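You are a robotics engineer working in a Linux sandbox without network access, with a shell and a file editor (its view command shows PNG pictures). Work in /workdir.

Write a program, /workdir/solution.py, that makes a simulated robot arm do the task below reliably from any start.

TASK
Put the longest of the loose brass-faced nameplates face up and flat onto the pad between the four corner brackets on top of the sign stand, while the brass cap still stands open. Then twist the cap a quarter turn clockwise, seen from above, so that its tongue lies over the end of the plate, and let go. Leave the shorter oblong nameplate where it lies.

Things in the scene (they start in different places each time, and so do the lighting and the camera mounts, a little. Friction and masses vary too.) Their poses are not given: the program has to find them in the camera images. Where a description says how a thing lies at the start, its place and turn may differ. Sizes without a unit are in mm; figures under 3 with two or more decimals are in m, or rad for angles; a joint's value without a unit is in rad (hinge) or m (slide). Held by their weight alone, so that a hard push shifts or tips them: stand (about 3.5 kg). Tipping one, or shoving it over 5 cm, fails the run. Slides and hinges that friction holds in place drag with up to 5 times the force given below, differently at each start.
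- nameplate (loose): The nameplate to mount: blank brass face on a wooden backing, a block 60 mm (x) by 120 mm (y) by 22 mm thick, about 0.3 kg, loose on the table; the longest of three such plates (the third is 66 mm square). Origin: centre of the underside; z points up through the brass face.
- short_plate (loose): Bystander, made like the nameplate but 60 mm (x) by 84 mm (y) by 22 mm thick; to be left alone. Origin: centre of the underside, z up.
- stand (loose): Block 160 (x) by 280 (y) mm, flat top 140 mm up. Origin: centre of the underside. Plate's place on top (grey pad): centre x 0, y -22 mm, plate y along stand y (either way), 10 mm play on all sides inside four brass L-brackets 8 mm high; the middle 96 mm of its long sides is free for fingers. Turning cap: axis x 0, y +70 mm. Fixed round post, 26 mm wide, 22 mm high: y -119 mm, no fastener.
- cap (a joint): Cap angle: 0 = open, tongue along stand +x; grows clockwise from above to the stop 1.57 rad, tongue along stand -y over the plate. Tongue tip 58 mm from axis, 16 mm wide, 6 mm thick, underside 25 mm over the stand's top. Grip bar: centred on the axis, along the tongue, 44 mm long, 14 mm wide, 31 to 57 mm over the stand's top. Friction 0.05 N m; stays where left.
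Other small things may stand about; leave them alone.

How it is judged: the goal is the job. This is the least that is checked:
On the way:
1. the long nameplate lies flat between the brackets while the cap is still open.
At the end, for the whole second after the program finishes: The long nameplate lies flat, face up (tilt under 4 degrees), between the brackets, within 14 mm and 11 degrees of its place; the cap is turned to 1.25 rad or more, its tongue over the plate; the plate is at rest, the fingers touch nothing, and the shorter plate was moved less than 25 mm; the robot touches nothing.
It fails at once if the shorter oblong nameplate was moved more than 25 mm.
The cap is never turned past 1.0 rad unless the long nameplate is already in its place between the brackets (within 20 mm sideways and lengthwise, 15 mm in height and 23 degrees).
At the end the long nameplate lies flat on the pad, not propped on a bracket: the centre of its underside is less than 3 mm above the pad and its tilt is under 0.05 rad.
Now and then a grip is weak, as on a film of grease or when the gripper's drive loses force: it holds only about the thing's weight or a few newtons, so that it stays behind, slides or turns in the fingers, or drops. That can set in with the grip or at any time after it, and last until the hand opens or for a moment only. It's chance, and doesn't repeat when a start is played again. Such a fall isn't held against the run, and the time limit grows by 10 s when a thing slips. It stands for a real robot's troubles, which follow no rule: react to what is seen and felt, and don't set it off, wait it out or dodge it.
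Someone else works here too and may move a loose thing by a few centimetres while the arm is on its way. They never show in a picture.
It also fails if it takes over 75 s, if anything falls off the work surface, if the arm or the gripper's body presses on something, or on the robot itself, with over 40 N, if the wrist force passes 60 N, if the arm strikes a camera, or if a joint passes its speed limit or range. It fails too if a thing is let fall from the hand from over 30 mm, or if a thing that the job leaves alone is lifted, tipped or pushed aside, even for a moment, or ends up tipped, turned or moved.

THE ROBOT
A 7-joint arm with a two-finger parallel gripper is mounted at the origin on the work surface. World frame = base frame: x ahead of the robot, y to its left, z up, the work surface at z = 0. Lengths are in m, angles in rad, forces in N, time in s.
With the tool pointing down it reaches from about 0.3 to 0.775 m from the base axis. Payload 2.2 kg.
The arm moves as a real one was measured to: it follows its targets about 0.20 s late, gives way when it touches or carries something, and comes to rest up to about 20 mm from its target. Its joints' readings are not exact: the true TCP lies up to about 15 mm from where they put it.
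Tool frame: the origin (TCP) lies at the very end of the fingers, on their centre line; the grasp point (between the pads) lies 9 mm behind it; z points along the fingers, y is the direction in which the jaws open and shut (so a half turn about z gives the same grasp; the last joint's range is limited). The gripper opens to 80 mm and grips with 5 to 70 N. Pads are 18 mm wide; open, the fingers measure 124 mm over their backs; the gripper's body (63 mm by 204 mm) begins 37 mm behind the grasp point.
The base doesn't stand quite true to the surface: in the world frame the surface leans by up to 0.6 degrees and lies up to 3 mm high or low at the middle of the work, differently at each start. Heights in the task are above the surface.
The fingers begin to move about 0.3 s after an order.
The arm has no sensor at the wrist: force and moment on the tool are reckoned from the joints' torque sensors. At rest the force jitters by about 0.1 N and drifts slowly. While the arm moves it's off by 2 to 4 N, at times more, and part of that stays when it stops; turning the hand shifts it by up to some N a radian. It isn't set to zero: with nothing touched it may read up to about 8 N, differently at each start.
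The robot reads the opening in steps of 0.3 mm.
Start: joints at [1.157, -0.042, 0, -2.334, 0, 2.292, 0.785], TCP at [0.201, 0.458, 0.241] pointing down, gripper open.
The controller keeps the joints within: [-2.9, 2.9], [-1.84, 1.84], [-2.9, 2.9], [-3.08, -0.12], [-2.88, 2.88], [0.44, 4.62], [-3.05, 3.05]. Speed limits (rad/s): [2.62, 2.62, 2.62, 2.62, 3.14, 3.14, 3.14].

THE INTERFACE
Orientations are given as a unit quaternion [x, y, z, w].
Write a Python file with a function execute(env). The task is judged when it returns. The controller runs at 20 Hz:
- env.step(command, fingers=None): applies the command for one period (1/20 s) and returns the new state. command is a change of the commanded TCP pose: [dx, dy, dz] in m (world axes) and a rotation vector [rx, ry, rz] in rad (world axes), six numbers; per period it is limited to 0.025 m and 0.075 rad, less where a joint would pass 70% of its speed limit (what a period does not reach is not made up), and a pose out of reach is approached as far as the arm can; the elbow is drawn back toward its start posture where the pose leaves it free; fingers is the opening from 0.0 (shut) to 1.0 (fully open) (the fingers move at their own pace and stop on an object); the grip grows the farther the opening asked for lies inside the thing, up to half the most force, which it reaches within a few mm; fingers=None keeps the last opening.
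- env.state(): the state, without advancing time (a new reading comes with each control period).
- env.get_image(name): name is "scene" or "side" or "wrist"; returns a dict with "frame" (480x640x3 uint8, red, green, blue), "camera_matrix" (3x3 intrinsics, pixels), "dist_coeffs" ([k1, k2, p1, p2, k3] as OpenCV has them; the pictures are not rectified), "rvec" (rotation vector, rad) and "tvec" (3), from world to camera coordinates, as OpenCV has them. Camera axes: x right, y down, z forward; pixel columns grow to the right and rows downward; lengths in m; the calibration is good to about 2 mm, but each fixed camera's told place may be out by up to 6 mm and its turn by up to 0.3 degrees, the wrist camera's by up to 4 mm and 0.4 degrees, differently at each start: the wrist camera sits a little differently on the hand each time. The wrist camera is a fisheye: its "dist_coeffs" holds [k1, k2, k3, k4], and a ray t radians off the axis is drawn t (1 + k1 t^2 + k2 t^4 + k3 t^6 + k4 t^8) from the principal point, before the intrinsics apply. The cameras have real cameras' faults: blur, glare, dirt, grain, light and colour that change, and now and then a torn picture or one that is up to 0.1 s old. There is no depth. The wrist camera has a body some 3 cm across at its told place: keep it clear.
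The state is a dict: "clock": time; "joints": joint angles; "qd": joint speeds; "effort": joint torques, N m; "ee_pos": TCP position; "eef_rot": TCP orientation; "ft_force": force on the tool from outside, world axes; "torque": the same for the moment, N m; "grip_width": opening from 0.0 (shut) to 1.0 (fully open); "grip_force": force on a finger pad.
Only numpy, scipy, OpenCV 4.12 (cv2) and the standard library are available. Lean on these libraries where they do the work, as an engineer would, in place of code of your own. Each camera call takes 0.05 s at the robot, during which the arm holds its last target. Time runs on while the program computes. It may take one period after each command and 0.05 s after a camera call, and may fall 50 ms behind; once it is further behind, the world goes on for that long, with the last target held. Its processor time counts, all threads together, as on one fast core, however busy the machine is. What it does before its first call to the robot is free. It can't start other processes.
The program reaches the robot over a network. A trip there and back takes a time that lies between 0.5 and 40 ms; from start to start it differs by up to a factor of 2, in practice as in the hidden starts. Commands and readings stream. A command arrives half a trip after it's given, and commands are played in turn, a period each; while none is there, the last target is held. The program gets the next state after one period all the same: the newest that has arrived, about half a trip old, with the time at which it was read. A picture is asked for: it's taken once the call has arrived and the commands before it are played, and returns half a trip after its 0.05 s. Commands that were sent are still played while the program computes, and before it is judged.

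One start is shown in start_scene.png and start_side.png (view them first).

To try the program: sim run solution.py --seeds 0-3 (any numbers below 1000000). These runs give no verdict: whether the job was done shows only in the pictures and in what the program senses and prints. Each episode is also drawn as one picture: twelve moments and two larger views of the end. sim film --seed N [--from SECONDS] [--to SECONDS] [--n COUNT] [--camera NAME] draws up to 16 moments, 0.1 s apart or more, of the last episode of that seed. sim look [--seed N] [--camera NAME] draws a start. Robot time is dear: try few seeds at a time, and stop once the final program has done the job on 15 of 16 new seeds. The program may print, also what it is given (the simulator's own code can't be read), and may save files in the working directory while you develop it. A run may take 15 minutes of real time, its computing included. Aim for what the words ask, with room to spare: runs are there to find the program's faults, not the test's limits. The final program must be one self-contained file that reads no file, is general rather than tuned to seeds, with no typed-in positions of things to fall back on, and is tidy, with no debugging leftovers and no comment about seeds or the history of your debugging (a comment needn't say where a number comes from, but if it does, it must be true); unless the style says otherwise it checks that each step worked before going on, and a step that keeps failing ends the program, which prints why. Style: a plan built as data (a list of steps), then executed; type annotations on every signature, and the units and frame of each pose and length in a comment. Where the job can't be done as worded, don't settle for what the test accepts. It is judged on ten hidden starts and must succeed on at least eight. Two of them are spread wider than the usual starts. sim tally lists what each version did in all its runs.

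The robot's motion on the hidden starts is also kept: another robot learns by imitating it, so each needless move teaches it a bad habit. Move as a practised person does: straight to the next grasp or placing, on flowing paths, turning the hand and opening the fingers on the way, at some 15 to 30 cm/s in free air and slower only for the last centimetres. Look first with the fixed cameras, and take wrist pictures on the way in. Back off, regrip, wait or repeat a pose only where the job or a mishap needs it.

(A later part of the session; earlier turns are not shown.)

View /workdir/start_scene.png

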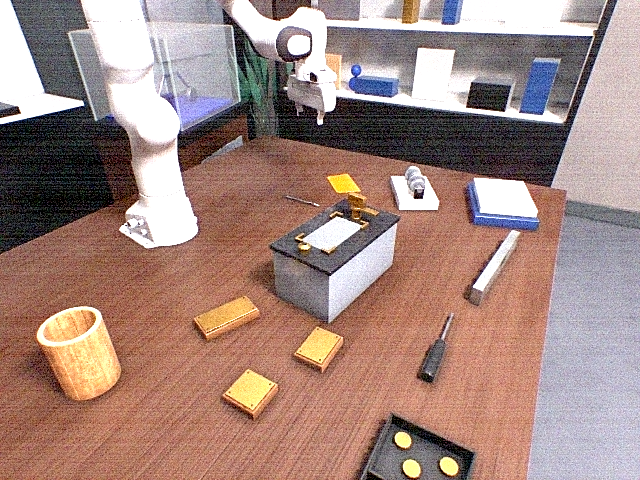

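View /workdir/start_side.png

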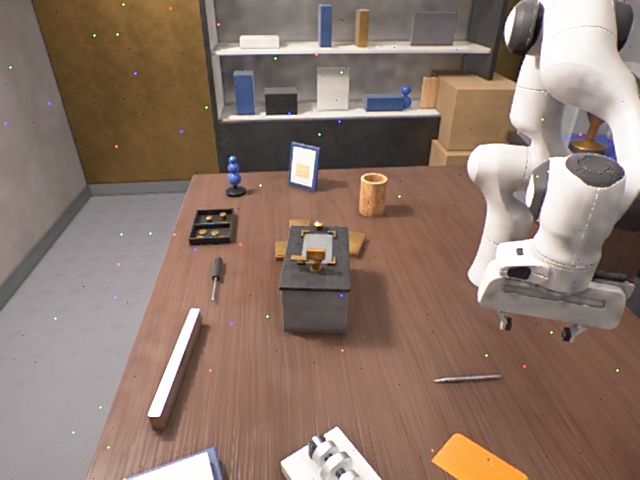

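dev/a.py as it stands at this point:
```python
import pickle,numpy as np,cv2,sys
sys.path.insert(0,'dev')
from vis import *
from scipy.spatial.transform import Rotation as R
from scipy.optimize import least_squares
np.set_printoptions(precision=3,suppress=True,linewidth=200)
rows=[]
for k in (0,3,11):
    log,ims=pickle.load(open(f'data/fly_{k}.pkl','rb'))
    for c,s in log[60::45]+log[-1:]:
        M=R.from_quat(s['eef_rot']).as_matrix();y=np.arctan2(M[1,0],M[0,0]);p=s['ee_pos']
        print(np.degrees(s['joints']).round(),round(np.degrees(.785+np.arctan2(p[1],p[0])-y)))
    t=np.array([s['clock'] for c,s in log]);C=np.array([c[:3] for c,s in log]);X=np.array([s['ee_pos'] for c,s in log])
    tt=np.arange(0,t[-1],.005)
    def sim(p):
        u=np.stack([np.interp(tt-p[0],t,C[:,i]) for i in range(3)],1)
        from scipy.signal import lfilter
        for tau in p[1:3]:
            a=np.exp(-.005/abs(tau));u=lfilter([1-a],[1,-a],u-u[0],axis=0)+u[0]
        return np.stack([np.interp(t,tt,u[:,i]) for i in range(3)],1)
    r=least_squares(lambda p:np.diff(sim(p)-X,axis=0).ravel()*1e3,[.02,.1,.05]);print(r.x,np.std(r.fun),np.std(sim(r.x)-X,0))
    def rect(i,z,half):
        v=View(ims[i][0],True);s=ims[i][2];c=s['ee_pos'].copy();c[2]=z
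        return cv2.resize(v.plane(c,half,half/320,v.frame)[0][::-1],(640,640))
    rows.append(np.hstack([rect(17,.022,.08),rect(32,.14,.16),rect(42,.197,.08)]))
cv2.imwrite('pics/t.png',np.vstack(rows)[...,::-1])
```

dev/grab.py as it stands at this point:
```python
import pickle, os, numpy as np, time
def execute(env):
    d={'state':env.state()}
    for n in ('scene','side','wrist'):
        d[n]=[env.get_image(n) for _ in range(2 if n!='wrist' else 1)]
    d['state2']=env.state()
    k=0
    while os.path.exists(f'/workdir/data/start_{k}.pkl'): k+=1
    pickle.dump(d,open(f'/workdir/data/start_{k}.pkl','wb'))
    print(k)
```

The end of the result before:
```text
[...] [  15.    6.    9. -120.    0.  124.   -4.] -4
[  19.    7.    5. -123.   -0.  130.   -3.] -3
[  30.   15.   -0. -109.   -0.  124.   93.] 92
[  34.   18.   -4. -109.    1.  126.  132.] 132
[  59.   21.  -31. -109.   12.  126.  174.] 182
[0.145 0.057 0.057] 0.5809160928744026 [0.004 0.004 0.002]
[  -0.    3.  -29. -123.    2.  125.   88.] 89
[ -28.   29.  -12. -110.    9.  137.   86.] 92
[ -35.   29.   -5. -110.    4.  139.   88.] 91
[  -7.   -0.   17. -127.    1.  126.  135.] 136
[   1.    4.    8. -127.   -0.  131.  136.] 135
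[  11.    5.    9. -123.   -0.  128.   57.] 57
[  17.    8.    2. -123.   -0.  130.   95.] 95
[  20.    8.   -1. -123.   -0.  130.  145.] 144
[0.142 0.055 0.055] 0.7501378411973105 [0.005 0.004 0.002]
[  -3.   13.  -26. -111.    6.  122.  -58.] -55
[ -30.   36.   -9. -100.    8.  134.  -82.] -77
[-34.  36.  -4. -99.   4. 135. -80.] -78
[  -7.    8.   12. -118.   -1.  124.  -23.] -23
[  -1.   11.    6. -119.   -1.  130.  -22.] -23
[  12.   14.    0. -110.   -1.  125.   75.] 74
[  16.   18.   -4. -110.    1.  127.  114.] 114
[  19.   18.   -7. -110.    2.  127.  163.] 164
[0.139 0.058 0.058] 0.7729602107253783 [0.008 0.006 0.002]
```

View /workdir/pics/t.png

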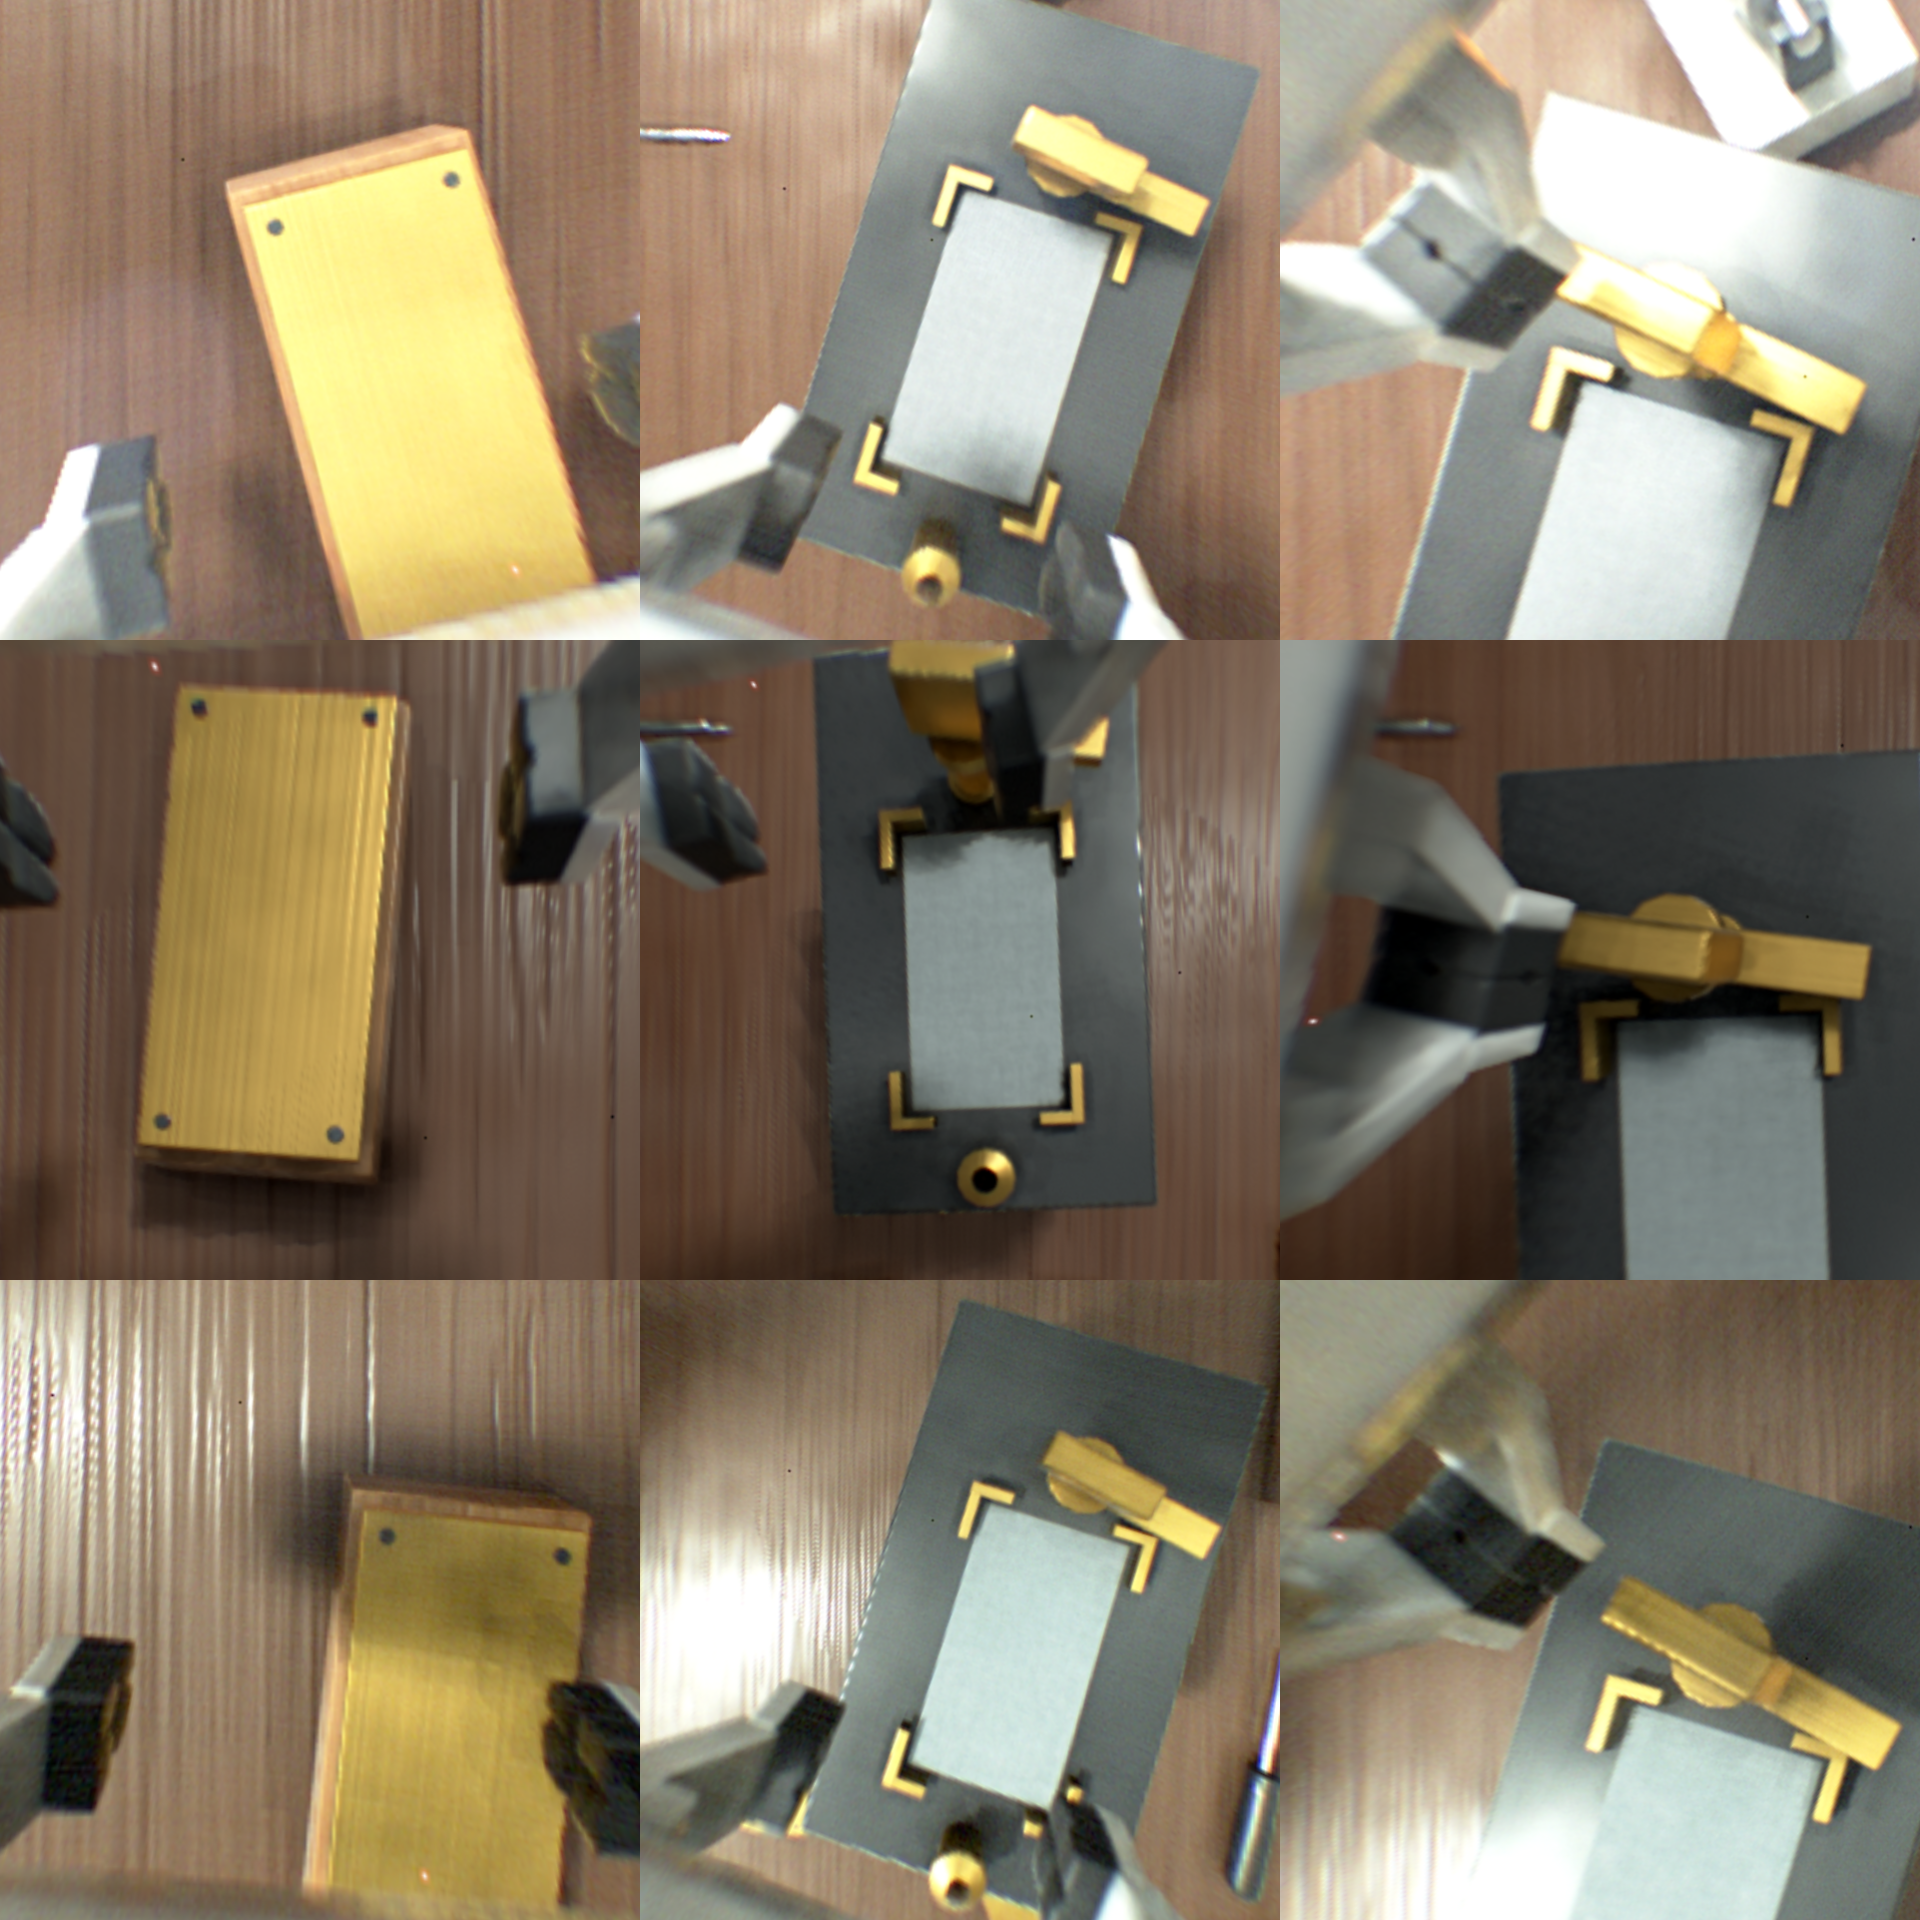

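```bash
cd /workdir; cat > dev/p1.py <<'E'
"""Mount the long nameplate on the sign stand and lock it with the turning cap.

Lengths are in m, angles in rad, forces in N, times in s. A Frame is a 4x4 matrix that
takes a thing's own coordinates to world coordinates, unless its comment names another
parent. A Pose is [x, y, z, tilt about x, tilt about y, yaw] in the world. The hand frame
has its origin at the TCP, x toward the wrist camera, y along the jaws' travel and z up
the fingers.
"""
from __future__ import annotations

from dataclasses import dataclass
from itertools import product
from typing import Any, Callable, NamedTuple, Sequence

import cv2
import numpy as np
from scipy.ndimage import gaussian_filter1d
from scipy.optimize import least_squares
from scipy.spatial import ConvexHull
from scipy.spatial.transform import Rotation

cv2.setNumThreads(1)

Array = np.ndarray
Frame = np.ndarray
Pose = np.ndarray
Colour = tuple[float, float, float]

# The plate, in its own frame (m).
PLATE_WIDTH, PLATE_LENGTH, PLATE_THICKNESS = 0.060, 0.120, 0.022
FACE_INSET = 0.002  # the brass face ends this far inside the wooden backing

# The stand, in its own frame (m).
STAND_HALF = (0.080, 0.140)
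STAND_TOP = 0.140
PAD_Y, PAD_HALF = -0.022, (0.038, 0.068)
CAP_Y = 0.070

# The cap, in a frame on its axis at the stand's top, x along the tongue (m, rad).
BAR_WIDTH, BAR_LENGTH, BAR_TOP = 0.014, 0.044, 0.057
TONGUE_WIDTH, TONGUE_TIP, TONGUE_TOP = 0.016, 0.058, 0.031
CAP_SHUT = 1.57

# Weights on red, green and blue that make a surface brighter than its surroundings.
BRASS: Colour = (-0.2, 1.2, -0.6)
LIGHT: Colour = (0.33, 0.34, 0.33)
GREY: Colour = (-1.5, 0.75, 0.75)
ANY: Colour = (0.0, 0.0, 0.0)  # any change of colour counts


class Mishap(Exception):
    """A step did not have its intended effect."""


# ------------------------------------------------------------------------------ geometry

def frame(x: float = 0.0, y: float = 0.0, z: float = 0.0, yaw: float = 0.0) -> Frame:
    """An upright frame at x, y, z (m) and turned by yaw (rad) in its parent."""
    c, s = np.cos(yaw), np.sin(yaw)
    return np.array([[c, -s, 0, x], [s, c, 0, y], [0, 0, 1, z], [0, 0, 0, 1.0]])


def rigid(position: Array, rotation: Array) -> Frame:
    """The frame with this origin (m) and 3x3 rotation in its parent."""
    result = np.eye(4)
    result[:3, :3], result[:3, 3] = rotation, position
    return result


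def to_frame(pose: Pose) -> Frame:
    return rigid(pose[:3], Rotation.from_euler("XYZ", pose[3:]).as_matrix())


def to_pose(placed: Frame, near_yaw: float = 0.0) -> Pose:
    """The pose of a frame, its yaw within half a turn of near_yaw (rad)."""
    pose = np.r_[placed[:3, 3], Rotation.from_matrix(placed[:3, :3]).as_euler("XYZ")]
    pose[5] = near_yaw + wrap(pose[5] - near_yaw)
    return pose


def wrap(angle: float, period: float = 2 * np.pi) -> float:
    return (angle + period / 2) % period - period / 2


def yaw_of(placed: Frame) -> float:
    return float(np.arctan2(placed[1, 0], placed[0, 0]))


def apply(placed: Frame, points: Array) -> Array:
    """Points (..., 3; m) taken from a frame's own coordinates to its parent's."""
    return points @ placed[:3, :3].T + placed[:3, 3]


def relative(parent: Frame, child: Frame) -> Frame:
    """The child frame in the coordinates of the parent."""
    return np.linalg.solve(parent, child)


def limited(vector: Array, most: float) -> Array:
    return vector * min(1.0, most / (np.linalg.norm(vector) + 1e-12))


def cap_frame(stand: Frame, angle: float) -> Frame:
    """The cap's frame when it is turned clockwise by angle (rad)."""
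    return stand @ frame(0, CAP_Y, STAND_TOP, -angle)


class Box(NamedTuple):
    """A solid between two corners (m) given in the frame `placed`."""
    placed: Frame
    low: Sequence[float]
    high: Sequence[float]

    def hides(self, eye: Array, points: Array) -> Array:
        """Which points (..., 3; m, world) the box hides from the eye (m, world)."""
        inward = np.linalg.inv(self.placed)
        start = apply(inward, eye)
        rays = np.moveaxis(apply(inward, points) - start, -1, 0) + 1e-12
        enter, leave = 0.0, 1.0
        for ray, low, high in zip(rays, self.low - start, self.high - start):
            enter = np.maximum(enter, np.minimum(low / ray, high / ray))
            leave = np.minimum(leave, np.maximum(low / ray, high / ray))
        return enter < leave


def plate_box(plate: Frame, margin: float = 0.0) -> Box:
    """The plate as a solid, widened by margin (m)."""
    x, y = PLATE_WIDTH / 2 + margin, PLATE_LENGTH / 2 + margin
    return Box(plate, (-x, -y, 0), (x, y, PLATE_THICKNESS))


def stand_box(stand: Frame, height: float) -> Box:
    """The stand's block up to height (m) over its underside."""
    return Box(stand, (-STAND_HALF[0], -STAND_HALF[1], 0), (*STAND_HALF, height))


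def cap_boxes(cap: Frame) -> list[Box]:
    """The grip bar and the tongue as solids."""
    x, y = BAR_LENGTH / 2, TONGUE_WIDTH / 2
    return [Box(cap, (-x, -y, 0), (x, y, BAR_TOP)),
            Box(cap, (0, -y, TONGUE_TOP - 0.006), (TONGUE_TIP, y, TONGUE_TOP))]


def gripper_boxes(hand: Frame, opening: float) -> list[Box]:
    """What of the gripper the wrist camera sees, with the jaws `opening` (m) apart."""
    inner = opening / 2 - 0.003
    boxes = [Box(hand, (-0.03, -0.11, 0.044), (0.024, 0.11, 0.075))]
    for depth, low, high in ((0.016, -0.003, 0.02), (0.031, 0.014, 0.05)):
        boxes += [Box(hand, (-0.013, inner, low), (0.013, inner + depth, high)),
                  Box(hand, (-0.013, -inner - depth, low), (0.013, -inner, high))]
    return boxes


# -------------------------------------------------------------------------------- vision

class Patch(NamedTuple):
    """A level rectangle on a thing, centred on x = 0 of the thing's frame (m)."""
    y: float
    z: float
    half_x: float
    half_y: float
    colour: Colour


class Edge(NamedTuple):
    """A level edge between two x, y ends at height z (m, the thing's frame).

    The surface that `colour` picks out lies to the left, going from start to end.
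    """
    start: tuple[float, float]
    end: tuple[float, float]
    z: float
    colour: Colour


class Outline:
    """Groups of edges, cut into short pieces that are each looked for in a picture."""

    def __init__(self, groups: Sequence[Sequence[Edge]], piece: float) -> None:
        points, outward, colours, labels = [], [], [], []
        for label, edges in enumerate(groups):
            for edge in edges:
                start, end = np.r_[edge.start, edge.z], np.r_[edge.end, edge.z]
                length = np.linalg.norm(end - start)
                count = max(1, round(length / piece))
                shares = np.linspace(0.06, 0.94, 5 * count).reshape(count, 5, 1)
                points.append(start + shares * (end - start))
                outward += [np.cross(end - start, (0, 0, 1)) / length] * count
                colours += [edge.colour] * count
                labels += [label] * count
        self.points = np.concatenate(points)  # (pieces, 5, 3), m, the thing's frame
        self.outward = np.array(outward)  # unit vectors, the thing's frame
        self.colours = np.array(colours)
        self.labels = np.array(labels)


def border(patch: Patch, colour: Colour) -> list[list[Edge]]:
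    """The four sides of a patch, each as a group of its own."""
    x, near, far = patch.half_x, patch.y - patch.half_y, patch.y + patch.half_y
    corners = [(-x, near), (x, near), (x, far), (-x, far)]
    return [[Edge(a, b, patch.z, colour)] for a, b in zip(corners, np.roll(corners, -1, 0))]


def bracket_edges() -> list[Edge]:
    """The inner and outer top edges of the four L-brackets (m, stand frame)."""
    legs = [((0.046, 0.048), (0.046, 0.076)), ((0.046, 0.076), (0.024, 0.076)),
            ((0.024, 0.070), (0.040, 0.070)), ((0.040, 0.070), (0.040, 0.048))]
    edges = []
    for sx, sy, leg in product((-1, 1), (-1, 1), legs):
        start, end = [(sx * x, PAD_Y + sy * y) for x, y in leg[::sx * sy]]
        edges.append(Edge(start, end, STAND_TOP + 0.008, BRASS))
    return edges


def cap_edges() -> list[Edge]:
    """The long top edges of the grip bar and the tongue's rim (m, cap frame)."""
    x, bar, tongue = BAR_LENGTH / 2, BAR_WIDTH / 2, TONGUE_WIDTH / 2
    return [Edge((-x, -bar), (x, -bar), BAR_TOP, ANY), Edge((x, bar), (-x, bar), BAR_TOP, ANY),
            Edge((x, -tongue), (TONGUE_TIP, -tongue), TONGUE_TOP, ANY),
            Edge((TONGUE_TIP, -tongue), (TONGUE_TIP, tongue), TONGUE_TOP, ANY),
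            Edge((TONGUE_TIP, tongue), (x, tongue), TONGUE_TOP, ANY)]


class Model(NamedTuple):
    """How a thing looks: patches for a rough search, an outline for the exact fit."""
    patches: list[Patch]
    outline: Outline
    grid: float  # m, cell size of the rough search


FACE = Patch(0, PLATE_THICKNESS, PLATE_WIDTH / 2 - FACE_INSET, PLATE_LENGTH / 2 - FACE_INSET, BRASS)
PAD = Patch(PAD_Y, STAND_TOP, *PAD_HALF, LIGHT)
TOP = Patch(0, STAND_TOP, *STAND_HALF, GREY)
PLATE = Model([FACE], Outline(border(FACE, BRASS), 0.010), 0.004)
STAND = Model([PAD, TOP], Outline([*border(TOP, ANY), sum(border(PAD, LIGHT), []), bracket_edges()], 0.018), 0.005)
CAP = Outline([cap_edges()], 0.008)

# How far a fit may stray from its guess: x, y, z (m), then turns about them (rad), thing's frame.
LEVEL = np.array([0.03, 0.03, 0.001, 0.003, 0.003, 0.3])  # at a known height
RESTING = np.array([0.03, 0.03, 0.015, 0.008, 0.008, 0.3])  # level, at an uncertain height
PROPPED = np.array([0.03, 0.03, 0.015, 0.15, 0.1, 0.3])  # may lean on something
HELD = np.array([0.004, 0.03, 0.008, 0.2, 0.01, 0.02])  # between the jaws


class Sighting(NamedTuple):
    placed: Frame
    quality: float  # 0 to 1: how well the picture bears the outline out


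class View:
    """One picture, its camera, and the solids that block the camera's sight."""

    def __init__(self, shot: dict[str, Any], fisheye: bool) -> None:
        self.lens = cv2.fisheye if fisheye else cv2
        self.field = 1.3 if fisheye else 0.85  # rad off the axis that the lens draws truly
        self.matrix = np.asarray(shot["camera_matrix"], float)
        self.distortion = np.asarray(shot["dist_coeffs"], float)
        rotation = Rotation.from_rotvec(np.ravel(shot["rvec"])).as_matrix()
        self.from_world = rigid(np.ravel(shot["tvec"]), rotation)
        self.camera = np.linalg.inv(self.from_world)
        self.image = cv2.GaussianBlur(shot["frame"].astype(np.float32), (5, 5), 0.8)
        self.blockers: list[Box] = []

    def pixels(self, points: Array) -> Array:
        """Where points (..., 3; m, world) are drawn."""
        local = apply(self.from_world, points).reshape(-1, 1, 3)
        drawn = self.lens.projectPoints(local, np.zeros(3), np.zeros(3), self.matrix, self.distortion)
        return drawn[0].reshape(*points.shape[:-1], 2)

    def shows(self, points: Array, pixels: Array) -> Array:
        """Which points (..., 3; m, world), drawn at these pixels, are in plain sight."""
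        local = apply(self.from_world, points)
        height, width = self.image.shape[:2]
        clear = np.arctan2(np.hypot(local[..., 0], local[..., 1]), local[..., 2]) < self.field
        clear &= (pixels > 2).all(-1) & (pixels < (width - 3, height - 3)).all(-1)
        for box in self.blockers:
            clear &= ~box.hides(self.camera[:3, 3], points)
        return clear

    def colours(self, pixels: Array) -> Array:
        spots = pixels.reshape(len(pixels), -1, 2).astype(np.float32)
        sampled = cv2.remap(self.image, spots, None, cv2.INTER_LINEAR, borderMode=cv2.BORDER_REPLICATE)
        return sampled.reshape(*pixels.shape[:-1], 3)

    def from_above(self, centre: Frame, cells: int, grid: float) -> tuple[Array, Array]:
        """The x-y plane of `centre`, `cells` of `grid` (m) each way: colours and visibility."""
        size = 2 * cells + 1
        to_plane = np.array([[grid, 0, -cells * grid], [0, grid, -cells * grid], [0, 0, 0], [0, 0, 1]])
        to_camera = (self.from_world @ centre @ to_plane)[:3]
        pixels = np.dstack(self.lens.initUndistortRectifyMap(
            self.matrix, self.distortion, np.linalg.inv(to_camera), np.eye(3), (size, size), cv2.CV_32FC1))
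        pixels = np.clip(np.nan_to_num(pixels), -1e4, 1e4)
        rows, columns = (np.mgrid[:size, :size] - cells) * grid
        points = apply(centre, np.dstack([columns, rows, np.zeros_like(rows)]))
        return self.colours(pixels), self.shows(points, pixels)

    def edge_strength(self, outline: Outline, placed: Frame, offsets: Array) -> tuple[Array, ...]:
        """Probe across every piece of an outline at offsets (pixels; pieces x probes).

        Returns the step in colour at each probe, and for each piece its middle pixel, its
        outward direction in the picture and whether it is in sight.
        """
        points = apply(placed, outline.points)
        pixels = self.pixels(points)
        along = pixels[:, -1] - pixels[:, 0]
        normal = along[:, ::-1] * (1, -1) / (np.linalg.norm(along, axis=1, keepdims=True) + 1e-9)
        outside = self.pixels(points[:, 2] + 0.001 * outline.outward @ placed[:3, :3].T)
        normal *= np.sign(((outside - pixels[:, 2]) * normal).sum(1, keepdims=True))
        inner, outer = (
            self.colours(pixels[:, None] + (offsets + shift)[..., None, None] * normal[:, None, None]).mean(2)
            for shift in (-1.0, 1.0))
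        step = inner - outer
        strength = np.where(outline.colours.any(1)[:, None],
                            np.einsum("npc,nc->np", step, outline.colours),
                            0.7 * np.linalg.norm(step, axis=2))
        return strength, pixels[:, 2], normal, self.shows(points, pixels).all(1)


def search(view: View, model: Model, around: Frame, reach: float, yaws: Array, keep: int) -> list[Frame]:
    """The likeliest frames of a thing within reach (m) of `around`, turned by yaws (rad) from it."""
    grid, height = model.grid, model.patches[0].z
    span = int(reach / grid)
    cells = span + 2 + int(max(np.hypot(p.half_x, abs(p.y) + p.half_y) for p in model.patches) / grid)
    colours, clear = view.from_above(around @ frame(z=height), cells, grid)
    clear = cv2.erode(clear.astype(np.float32), None)
    layers = [colours @ np.float32(patch.colour) for patch in model.patches]
    peaks = []
    for yaw in yaws:
        turn = cv2.getRotationMatrix2D((cells, cells), np.degrees(yaw), 1.0)
        mask = cv2.warpAffine(clear, turn, clear.shape)
        score = np.zeros((2 * span + 1,) * 2, np.float32)
        for layer, patch in zip(layers, model.patches):
            turned = cv2.warpAffine(layer, turn, layer.shape)
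            y, half_x, half_y = (round(length / grid) for length in (patch.y, patch.half_x, patch.half_y))
            sides = cv2.blur(cv2.Sobel(turned, -1, 1, 0, ksize=1) * mask, (1, half_y))
            ends = cv2.blur(cv2.Sobel(turned, -1, 0, 1, ksize=1) * mask, (2 * half_x - 1, 1))
            for sign in (-1, 1):
                for slope, column, row in ((sides, sign * half_x, half_y // 2),
                                           (sides, sign * half_x, -half_y // 2), (ends, 0, sign * half_y)):
                    top, left = cells - span + y + row, cells - span + column
                    step = np.maximum(-sign * slope[top:top + len(score), left:left + len(score)], 0)
                    score += step / (step + 10)
        for _ in range(keep):
            _, best, _, spot = cv2.minMaxLoc(score)
            peaks.append((best, around @ frame(yaw=yaw) @ frame(*(np.array(spot) - span) * grid)))
            cv2.circle(score, spot, int(0.02 / grid), 0, -1)
    found: list[Frame] = []
    for _, peak in sorted(peaks, key=lambda item: -item[0]):
        if all(np.linalg.norm(peak[:3, 3] - other[:3, 3]) > 0.02 for other in found):
            found.append(peak)
            if len(found) == keep:
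                break
    return found


def fit(view: View, outline: Outline, guess: Frame, freedom: Array) -> Sighting:
    """Pull an outline onto the picture's edges, starting at `guess`."""
    middles = outline.points[:, 2]
    pivot = frame(z=middles[:, 2].mean())
    ticks = np.linspace(-1, 1, 21)
    distance = np.linalg.norm(apply(guess, middles) - view.camera[:3, 3], axis=1)
    scale = view.matrix[0, 0] / distance  # pixels per m

    def moved(change: Array) -> Frame:
        step = change * freedom
        return guess @ pivot @ rigid(step[:3], cv2.Rodrigues(step[3:])[0]) @ frame(z=-pivot[2, 3])

    change = np.zeros(6)
    for window in (0.008, 0.004, 0.002):  # m
        offsets = np.maximum(window * scale, 1.5 + 250 * window)[:, None] * ticks
        strength, pixels, normal, seen = view.edge_strength(outline, moved(change), offsets)
        best = np.argmax(strength * (1 - 0.4 * ticks ** 2), axis=1)
        offset, peak = (values[np.arange(len(best)), best] for values in (offsets, strength))
        trust = seen * (abs(ticks[best]) < 1) * np.maximum(peak, 0) / (abs(peak) + 5)
        slopes = np.array([((view.pixels(apply(moved(change + 1e-3 * axis), middles)) - pixels) * normal).sum(1)
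                           for axis in np.eye(6)]).T / 1e-3
        rows = np.vstack([trust[:, None] * slopes, 0.5 * np.eye(6)])
        wanted = np.r_[trust * (offset + slopes @ change), np.zeros(6)]
        change = least_squares(lambda x: rows @ x - wanted, change, jac=lambda x: rows.copy(), loss="soft_l1",
                               f_scale=0.5, x_scale="jac", ftol=1e-2, max_nfev=10).x
        error = abs(offset + slopes @ change - (wanted[:-6] / np.maximum(trust, 1e-9)) + 0 * offset)
    offsets = np.maximum(0.002 * scale, 2.0)[:, None] * ticks
    strength, _, _, seen = view.edge_strength(outline, moved(change), offsets)
    peak = strength.max(1)
    on_edge = abs(ticks[strength.argmax(1)]) < 0.65
    support = np.where(seen, on_edge * np.clip(peak / 8, 0, 1), 0)
    # A group that is out of sight counts as half borne out.
    groups = (np.bincount(outline.labels, support) + 0.25) / (np.bincount(outline.labels, seen) + 0.5)
    return Sighting(moved(change), float(np.exp(np.log(groups).mean())))
E
sed -i '/error = abs(offset/d' dev/p1.py
cat > dev/t1.py <<'E'
import sys,pickle,time;sys.path.insert(0,'dev')
from p1 import *
np.set_printoptions(precision=3,suppress=True,linewidth=220)
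def f(s): return f'{s.quality:.2f}{to_pose(s.placed)[[0,1,5]]}'
for k in range(16):
    d=pickle.load(open(f'data/start_{k}.pkl','rb'))
    print(k)
    for n in('scene','side'):
        v=View(d[n][0],False);t=time.process_time()
        c=search(v,STAND,frame(.5,0),.4,np.radians(np.arange(-90,90,6)),3)
        c+=[x@frame(0,2*PAD_Y,0,np.pi) for x in c]+[x@frame(0,0,0,np.pi) for x in c]
        S=sorted([fit(v,STAND.outline,x,LEVEL) for x in c],key=lambda s:-s.quality)
        print('  S',n,round(time.process_time()-t,2),*map(f,S[:4]))
    for n in('scene','side'):
        v=View(d[n][0],False);t=time.process_time()
        c=search(v,PLATE,frame(.45,0),.65,np.radians(np.arange(-90,90,6)),8)
        S=sorted([fit(v,PLATE.outline,x,LEVEL) for x in c],key=lambda s:-s.quality)
        g=np.array([[x,y,.022] for x in(-.018,0,.018) for y in(-.04,-.02,0,.02,.04)])
        print('  P',n,round(time.process_time()-t,2),*[f(s)+str(np.median(v.colours(v.pixels(apply(s.placed,g))[None])[0],0).astype(int)) for s in S[:3]])
E
OMP_NUM_THREADS=1 python3 dev/t1.py
```

```text
0
  S scene 0.21 0.88[ 0.51   0.258 -0.281] 0.73[ 0.503  0.264 -0.274] 0.70[0.497 0.224 2.857] 0.64[0.505 0.265 2.861]
  S side 0.2 0.91[ 0.516  0.252 -0.278] 0.48[0.516 0.255 2.863] 0.47[0.496 0.183 2.852] 0.44[0.494 0.176 2.867]
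  P scene 0.27 0.53[ 0.83 -0.31 -1.64][112 109 103] 0.47[ 0.112 -0.407  1.256][139  83  39] 0.44[ 0.195 -0.213  0.042][251 238 189]
  P side 0.24 0.97[ 0.651 -0.122  0.276][163 128  76] 0.97[ 0.442 -0.165 -0.194][176 137  82] 0.54[ 0.499 -0.669  0.909][193 181 176]
1
  S scene 0.22 0.87[0.65  0.181 0.26 ] 0.65[ 0.66   0.144 -2.88 ] 0.64[ 0.655  0.159 -2.869] 0.57[ 0.651  0.179 -2.884]
  S side 0.21 0.76[0.649 0.185 0.268] 0.47[ 0.648  0.186 -2.869] 0.35[ 0.675  0.098 -2.82 ] 0.35[ 0.661  0.142 -2.872]
  P scene 0.23 0.97[ 0.447 -0.228 -0.345][255 255 231] 0.95[0.455 0.606 0.41 ][254 254 254] 0.42[ 0.55  -0.374  0.025][255 255 189]
  P side 0.24 0.77[ 0.442 -0.223 -0.331][107  80  50] 0.65[ 0.654 -0.027  0.322][129 125 126] 0.60[ 0.555  0.494 -1.063][124 130 117]
2
  S scene 0.2 0.84[ 0.618  0.128 -0.232] 0.81[ 0.617  0.126 -0.227] 0.62[0.618 0.126 2.91 ] 0.60[0.617 0.123 2.917]
  S side 0.2 0.86[ 0.627  0.138 -0.238] 0.49[0.61  0.07  2.894] 0.47[0.611 0.072 2.893] 0.45[0.627 0.14  2.899]
  P scene 0.18 0.50[ 0.393 -0.191  1.4  ][253 191  82] 0.50[ 0.44  -0.197 -1.701][238 183  85] 0.43[0.305 0.501 0.098][255 217  31]
  P side 0.22 0.97[ 0.559 -0.307  0.049][152 114  68] 0.59[0.519 0.507 0.497][174 164 167] 0.56[-0.052 -0.021 -1.62 ][253 251 250]
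3
  S scene 0.2 0.83[0.529 0.111 0.058] 0.83[0.53  0.11  0.057] 0.59[ 0.53   0.111 -3.084] 0.57[ 0.53   0.109 -3.082]
  S side 0.2 0.89[0.525 0.12  0.045] 0.66[0.525 0.13  0.047] 0.51[ 0.525  0.128 -3.094] 0.51[ 0.525  0.121 -3.098]
  P scene 0.23 0.97[ 0.465 -0.399 -0.07 ][253 195  91] 0.43[0.312 0.476 0.082][254 214  29] 0.39[ 0.236 -0.404  1.143][204 124  58]
  P side 0.22 0.95[ 0.468 -0.404 -0.1  ][158 113  65] 0.61[ 0.497 -0.688  0.845][246 232 209] 0.52[ 1.    -0.69   1.537][165 153 130]
4
  S scene 0.19 0.74[ 0.666  0.144 -0.251] 0.61[ 0.662  0.13  -0.251] 0.55[0.649 0.087 2.905] 0.49[0.661 0.129 2.895]
  S side 0.23 0.85[ 0.67   0.149 -0.236] 0.70[0.659 0.103 2.903] 0.67[0.659 0.104 2.908] 0.61[0.665 0.126 2.91 ]
  P scene 0.25 0.65[ 0.434 -0.062 -0.053][249 187  94] 0.54[ 0.532 -0.393 -0.044][255 255 184] 0.52[ 0.586 -0.196  1.563][254 234 119]
  P side 0.28 0.84[ 0.446 -0.056 -0.061][230 172  84] 0.74[ 0.446 -0.06  -0.049][229 173  84] 0.67[-0.097 -0.033 -1.626][238 220 191]
5
  S scene 0.21 0.83[ 0.484  0.122 -0.117] 0.64[0.483 0.122 3.026] 0.42[0.479 0.082 3.021] 0.41[0.555 0.271 2.842]
  S side 0.18 0.94[ 0.486  0.123 -0.122] 0.58[0.481 0.081 3.021] 0.54[0.486 0.125 3.022] 0.50[0.477 0.048 3.023]
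  P scene 0.22 0.97[ 0.481 -0.17  -0.374][255 255 254] 0.73[ 0.273 -0.218 -0.319][248 198  90] 0.63[ 0.285 -0.184 -0.332][252 198 101]
  P side 0.23 0.75[ 0.284 -0.175 -0.293][226 175 106] 0.66[ 0.258 -0.398 -0.279][246 190 130] 0.55[ 0.447 -0.094 -0.367][240 234 234]
6
  S scene 0.19 0.73[ 0.547  0.045 -0.088] 0.60[0.544 0.006 3.067] 0.57[ 0.544  0.026 -0.072] 0.54[ 0.54  -0.016  3.074]
  S side 0.18 0.85[ 0.547  0.038 -0.081] 0.50[ 0.543 -0.013  3.065] 0.47[ 0.544 -0.006  3.062] 0.45[0.547 0.039 3.063]
  P scene 0.22 0.93[ 0.538 -0.187  0.024][182 140  77] 0.69[0.449 0.616 0.404][238 225 213] 0.56[ 0.504 -0.405  0.268][255 255 208]
  P side 0.21 0.70[ 0.796  0.509 -1.27 ][130 119 112] 0.60[-0.112 -0.057 -1.624][100  94  91] 0.53[ 0.215 -0.678  0.59 ][119  86  61]
7
  S scene 0.18 0.65[ 0.535  0.276 -0.191] 0.65[ 0.535  0.276 -0.192] 0.59[0.532 0.276 2.951] 0.53[ 0.784  0.318 -2.878]
  S side 0.18 0.85[ 0.536  0.267 -0.168] 0.46[0.529 0.222 2.973] 0.44[0.529 0.222 2.972] 0.44[0.536 0.268 2.97 ]
  P scene 0.21 0.97[ 0.397 -0.468 -0.047][252 201 105] 0.56[ 0.81  -0.308  1.541][107 102 100] 0.46[ 0.385 -0.162  1.329][248 191 102]
  P side 0.22 0.97[ 0.41  -0.459 -0.035][185 153  94] 0.93[ 0.41  -0.461 -0.033][185 154  94] 0.45[0.496 0.17  1.521][134 122 115]
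8
  S scene 0.19 0.90[0.506 0.148 0.155] 0.90[0.506 0.147 0.155] 0.72[0.508 0.132 0.152] 0.69[ 0.508  0.132 -2.994]
  S side 0.17 0.87[0.494 0.144 0.169] 0.44[ 0.499  0.119 -2.968] 0.44[ 0.493  0.144 -2.979] 0.42[0.519 0.093 2.901]
  P scene 0.22 0.84[ 0.553 -0.304 -0.482][255 234 119] 0.84[0.343 0.567 0.373][193 138  58] 0.77[ 0.453 -0.507 -0.152][255 255 164]
  P side 0.2 0.97[ 0.542 -0.306 -0.489][252 228 150] 0.97[ 0.543 -0.305 -0.49 ][252 228 150] 0.90[ 0.827 -0.304 -1.619][117 109  97]
9
  S scene 0.2 0.88[0.652 0.204 0.17 ] 0.68[ 0.656  0.181 -2.969] 0.65[0.654 0.188 0.172] 0.50[ 0.652  0.203 -2.972]
  S side 0.19 0.83[0.664 0.186 0.177] 0.55[ 0.672  0.137 -2.963] 0.54[ 0.672  0.138 -2.964] 0.46[ 0.663  0.187 -2.964]
  P scene 0.21 0.93[ 0.566 -0.053  0.747][255 255 255] 0.80[0.455 0.612 0.519][254 254 254] 0.37[ 0.632 -0.198 -0.369][255 255 255]
  P side 0.21 0.62[ 0.569 -0.023  0.749][190 151  96] 0.58[-0.106 -0.063 -1.592][254 254 253] 0.55[0.513 0.51  0.481][221 203 203]
10
  S scene 0.19 0.73[ 0.657  0.157 -0.212] 0.56[0.656 0.155 2.928] 0.53[0.647 0.113 2.955] 0.42[0.809 0.114 3.122]
  S side 0.2 0.91[ 0.656  0.157 -0.203] 0.90[ 0.656  0.158 -0.204] 0.49[0.656 0.158 2.938] 0.42[0.65  0.129 2.934]
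  P scene 0.22 0.97[ 0.56  -0.14   0.126][255 255 234] 0.56[ 0.517 -0.356  0.114][255 255 252] 0.55[ 0.512 -0.321  0.117][255 255 249]
  P side 0.22 0.65[ 0.555 -0.13   0.126][165 138 112] 0.63[ 0.513 -0.314  0.072][178 142 100] 0.63[ 0.669 -0.054 -0.297][204 196 202]
11
  S scene 0.2 0.87[ 0.593  0.049 -0.282] 0.62[0.592 0.048 2.856] 0.61[0.58  0.01  2.857] 0.55[0.587 0.024 2.853]
  S side 0.19 0.89[ 0.602  0.056 -0.265] 0.60[ 0.584 -0.007  2.868] 0.50[0.603 0.057 2.88 ] 0.49[0.589 0.009 2.873]
  P scene 0.22 0.94[ 0.544 -0.433 -0.087][255 255 140] 0.50[0.502 0.506 0.437][235 219 190] 0.45[0.51  0.48  0.241][234 212 175]
  P side 0.21 0.97[ 0.554 -0.417 -0.123][250 215 142] 0.95[ 0.554 -0.417 -0.125][250 215 142] 0.85[ 0.838 -0.297 -1.612][151 132 113]
12
  S scene 0.19 0.75[ 0.596  0.195 -0.217] 0.74[ 0.595  0.197 -0.228] 0.69[0.595 0.194 2.927] 0.68[0.595 0.194 2.929]
  S side 0.19 0.42[ 0.572  0.316 -1.681] 0.39[0.572 0.314 1.447] 0.35[ 0.616  0.31  -1.69 ] 0.34[0.579 0.282 2.164]
  P scene 0.22 0.97[ 0.523 -0.195 -0.375][255 243 137] 0.52[ 0.223 -0.441  1.27 ][255 231 148] 0.51[ 0.541 -0.346  0.013][255 255 163]
  P side 0.22 0.97[ 0.823 -0.301 -1.596][178 174 154] 0.75[ 0.53  -0.201 -0.358][255 254 238] 0.75[ 0.529 -0.201 -0.358][255 254 238]
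13
  S scene 0.19 0.92[ 0.446  0.194 -0.138] 0.68[0.446 0.192 3.007] 0.52[0.441 0.148 3.   ] 0.38[0.793 0.342 0.142]
  S side 0.21 0.93[ 0.446  0.191 -0.142] 0.50[0.446 0.192 3.   ] 0.37[ 0.45   0.216 -0.14 ] 0.33[0.445 0.18  3.001]
  P scene 0.24 0.95[ 0.434 -0.099  0.129][254 205 100] 0.70[0.565 0.555 0.502][254 254 254] 0.51[0.505 0.521 0.375][251 250 251]
  P side 0.24 0.85[ 0.583 -0.132  0.089][164 129  76] 0.65[0.432 0.057 1.278][134 103  95] 0.55[ 0.499 -0.683  0.902][197 184 175]
14
  S scene 0.2 0.90[0.47  0.232 0.219] 0.73[0.466 0.245 0.228] 0.66[ 0.473  0.216 -2.92 ] 0.64[ 0.473  0.22  -2.92 ]
  S side 0.19 0.75[0.48  0.227 0.207] 0.58[ 0.489  0.183 -2.935] 0.57[0.484 0.206 0.206] 0.53[ 0.484  0.207 -2.937]
  P scene 0.2 0.95[ 0.585 -0.13  -0.092][243 182  75] 0.79[ 0.481 -0.334 -0.086][242 183  74] 0.48[ 0.098 -0.38   0.054][251 191 115]
  P side 0.26 0.97[ 0.594 -0.137 -0.087][253 228 143] 0.97[ 0.594 -0.137 -0.088][253 228 143] 0.97[ 0.594 -0.137 -0.091][253 228 143]
15
  S scene 0.22 0.76[ 0.626  0.097 -0.282] 0.56[0.625 0.096 2.884] 0.53[ 0.618  0.085 -0.301] 0.43[0.619 0.084 2.85 ]
  S side 0.21 0.80[ 0.618  0.104 -0.274] 0.54[0.619 0.104 2.874] 0.44[0.605 0.064 2.859] 0.44[0.605 0.065 2.859]
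  P scene 0.26 0.97[ 0.581 -0.15  -0.22 ][255 254 139] 0.45[ 0.469 -0.378  1.642][254 254 153] 0.43[ 0.587 -0.122 -0.18 ][254 241 136]
  P side 0.22 0.75[ 0.809 -0.282 -1.6  ][160 138 119] 0.57[ 0.834 -0.345  0.22 ][117 109 101] 0.56[ 0.499 -0.666  0.903][220 206 195]
```

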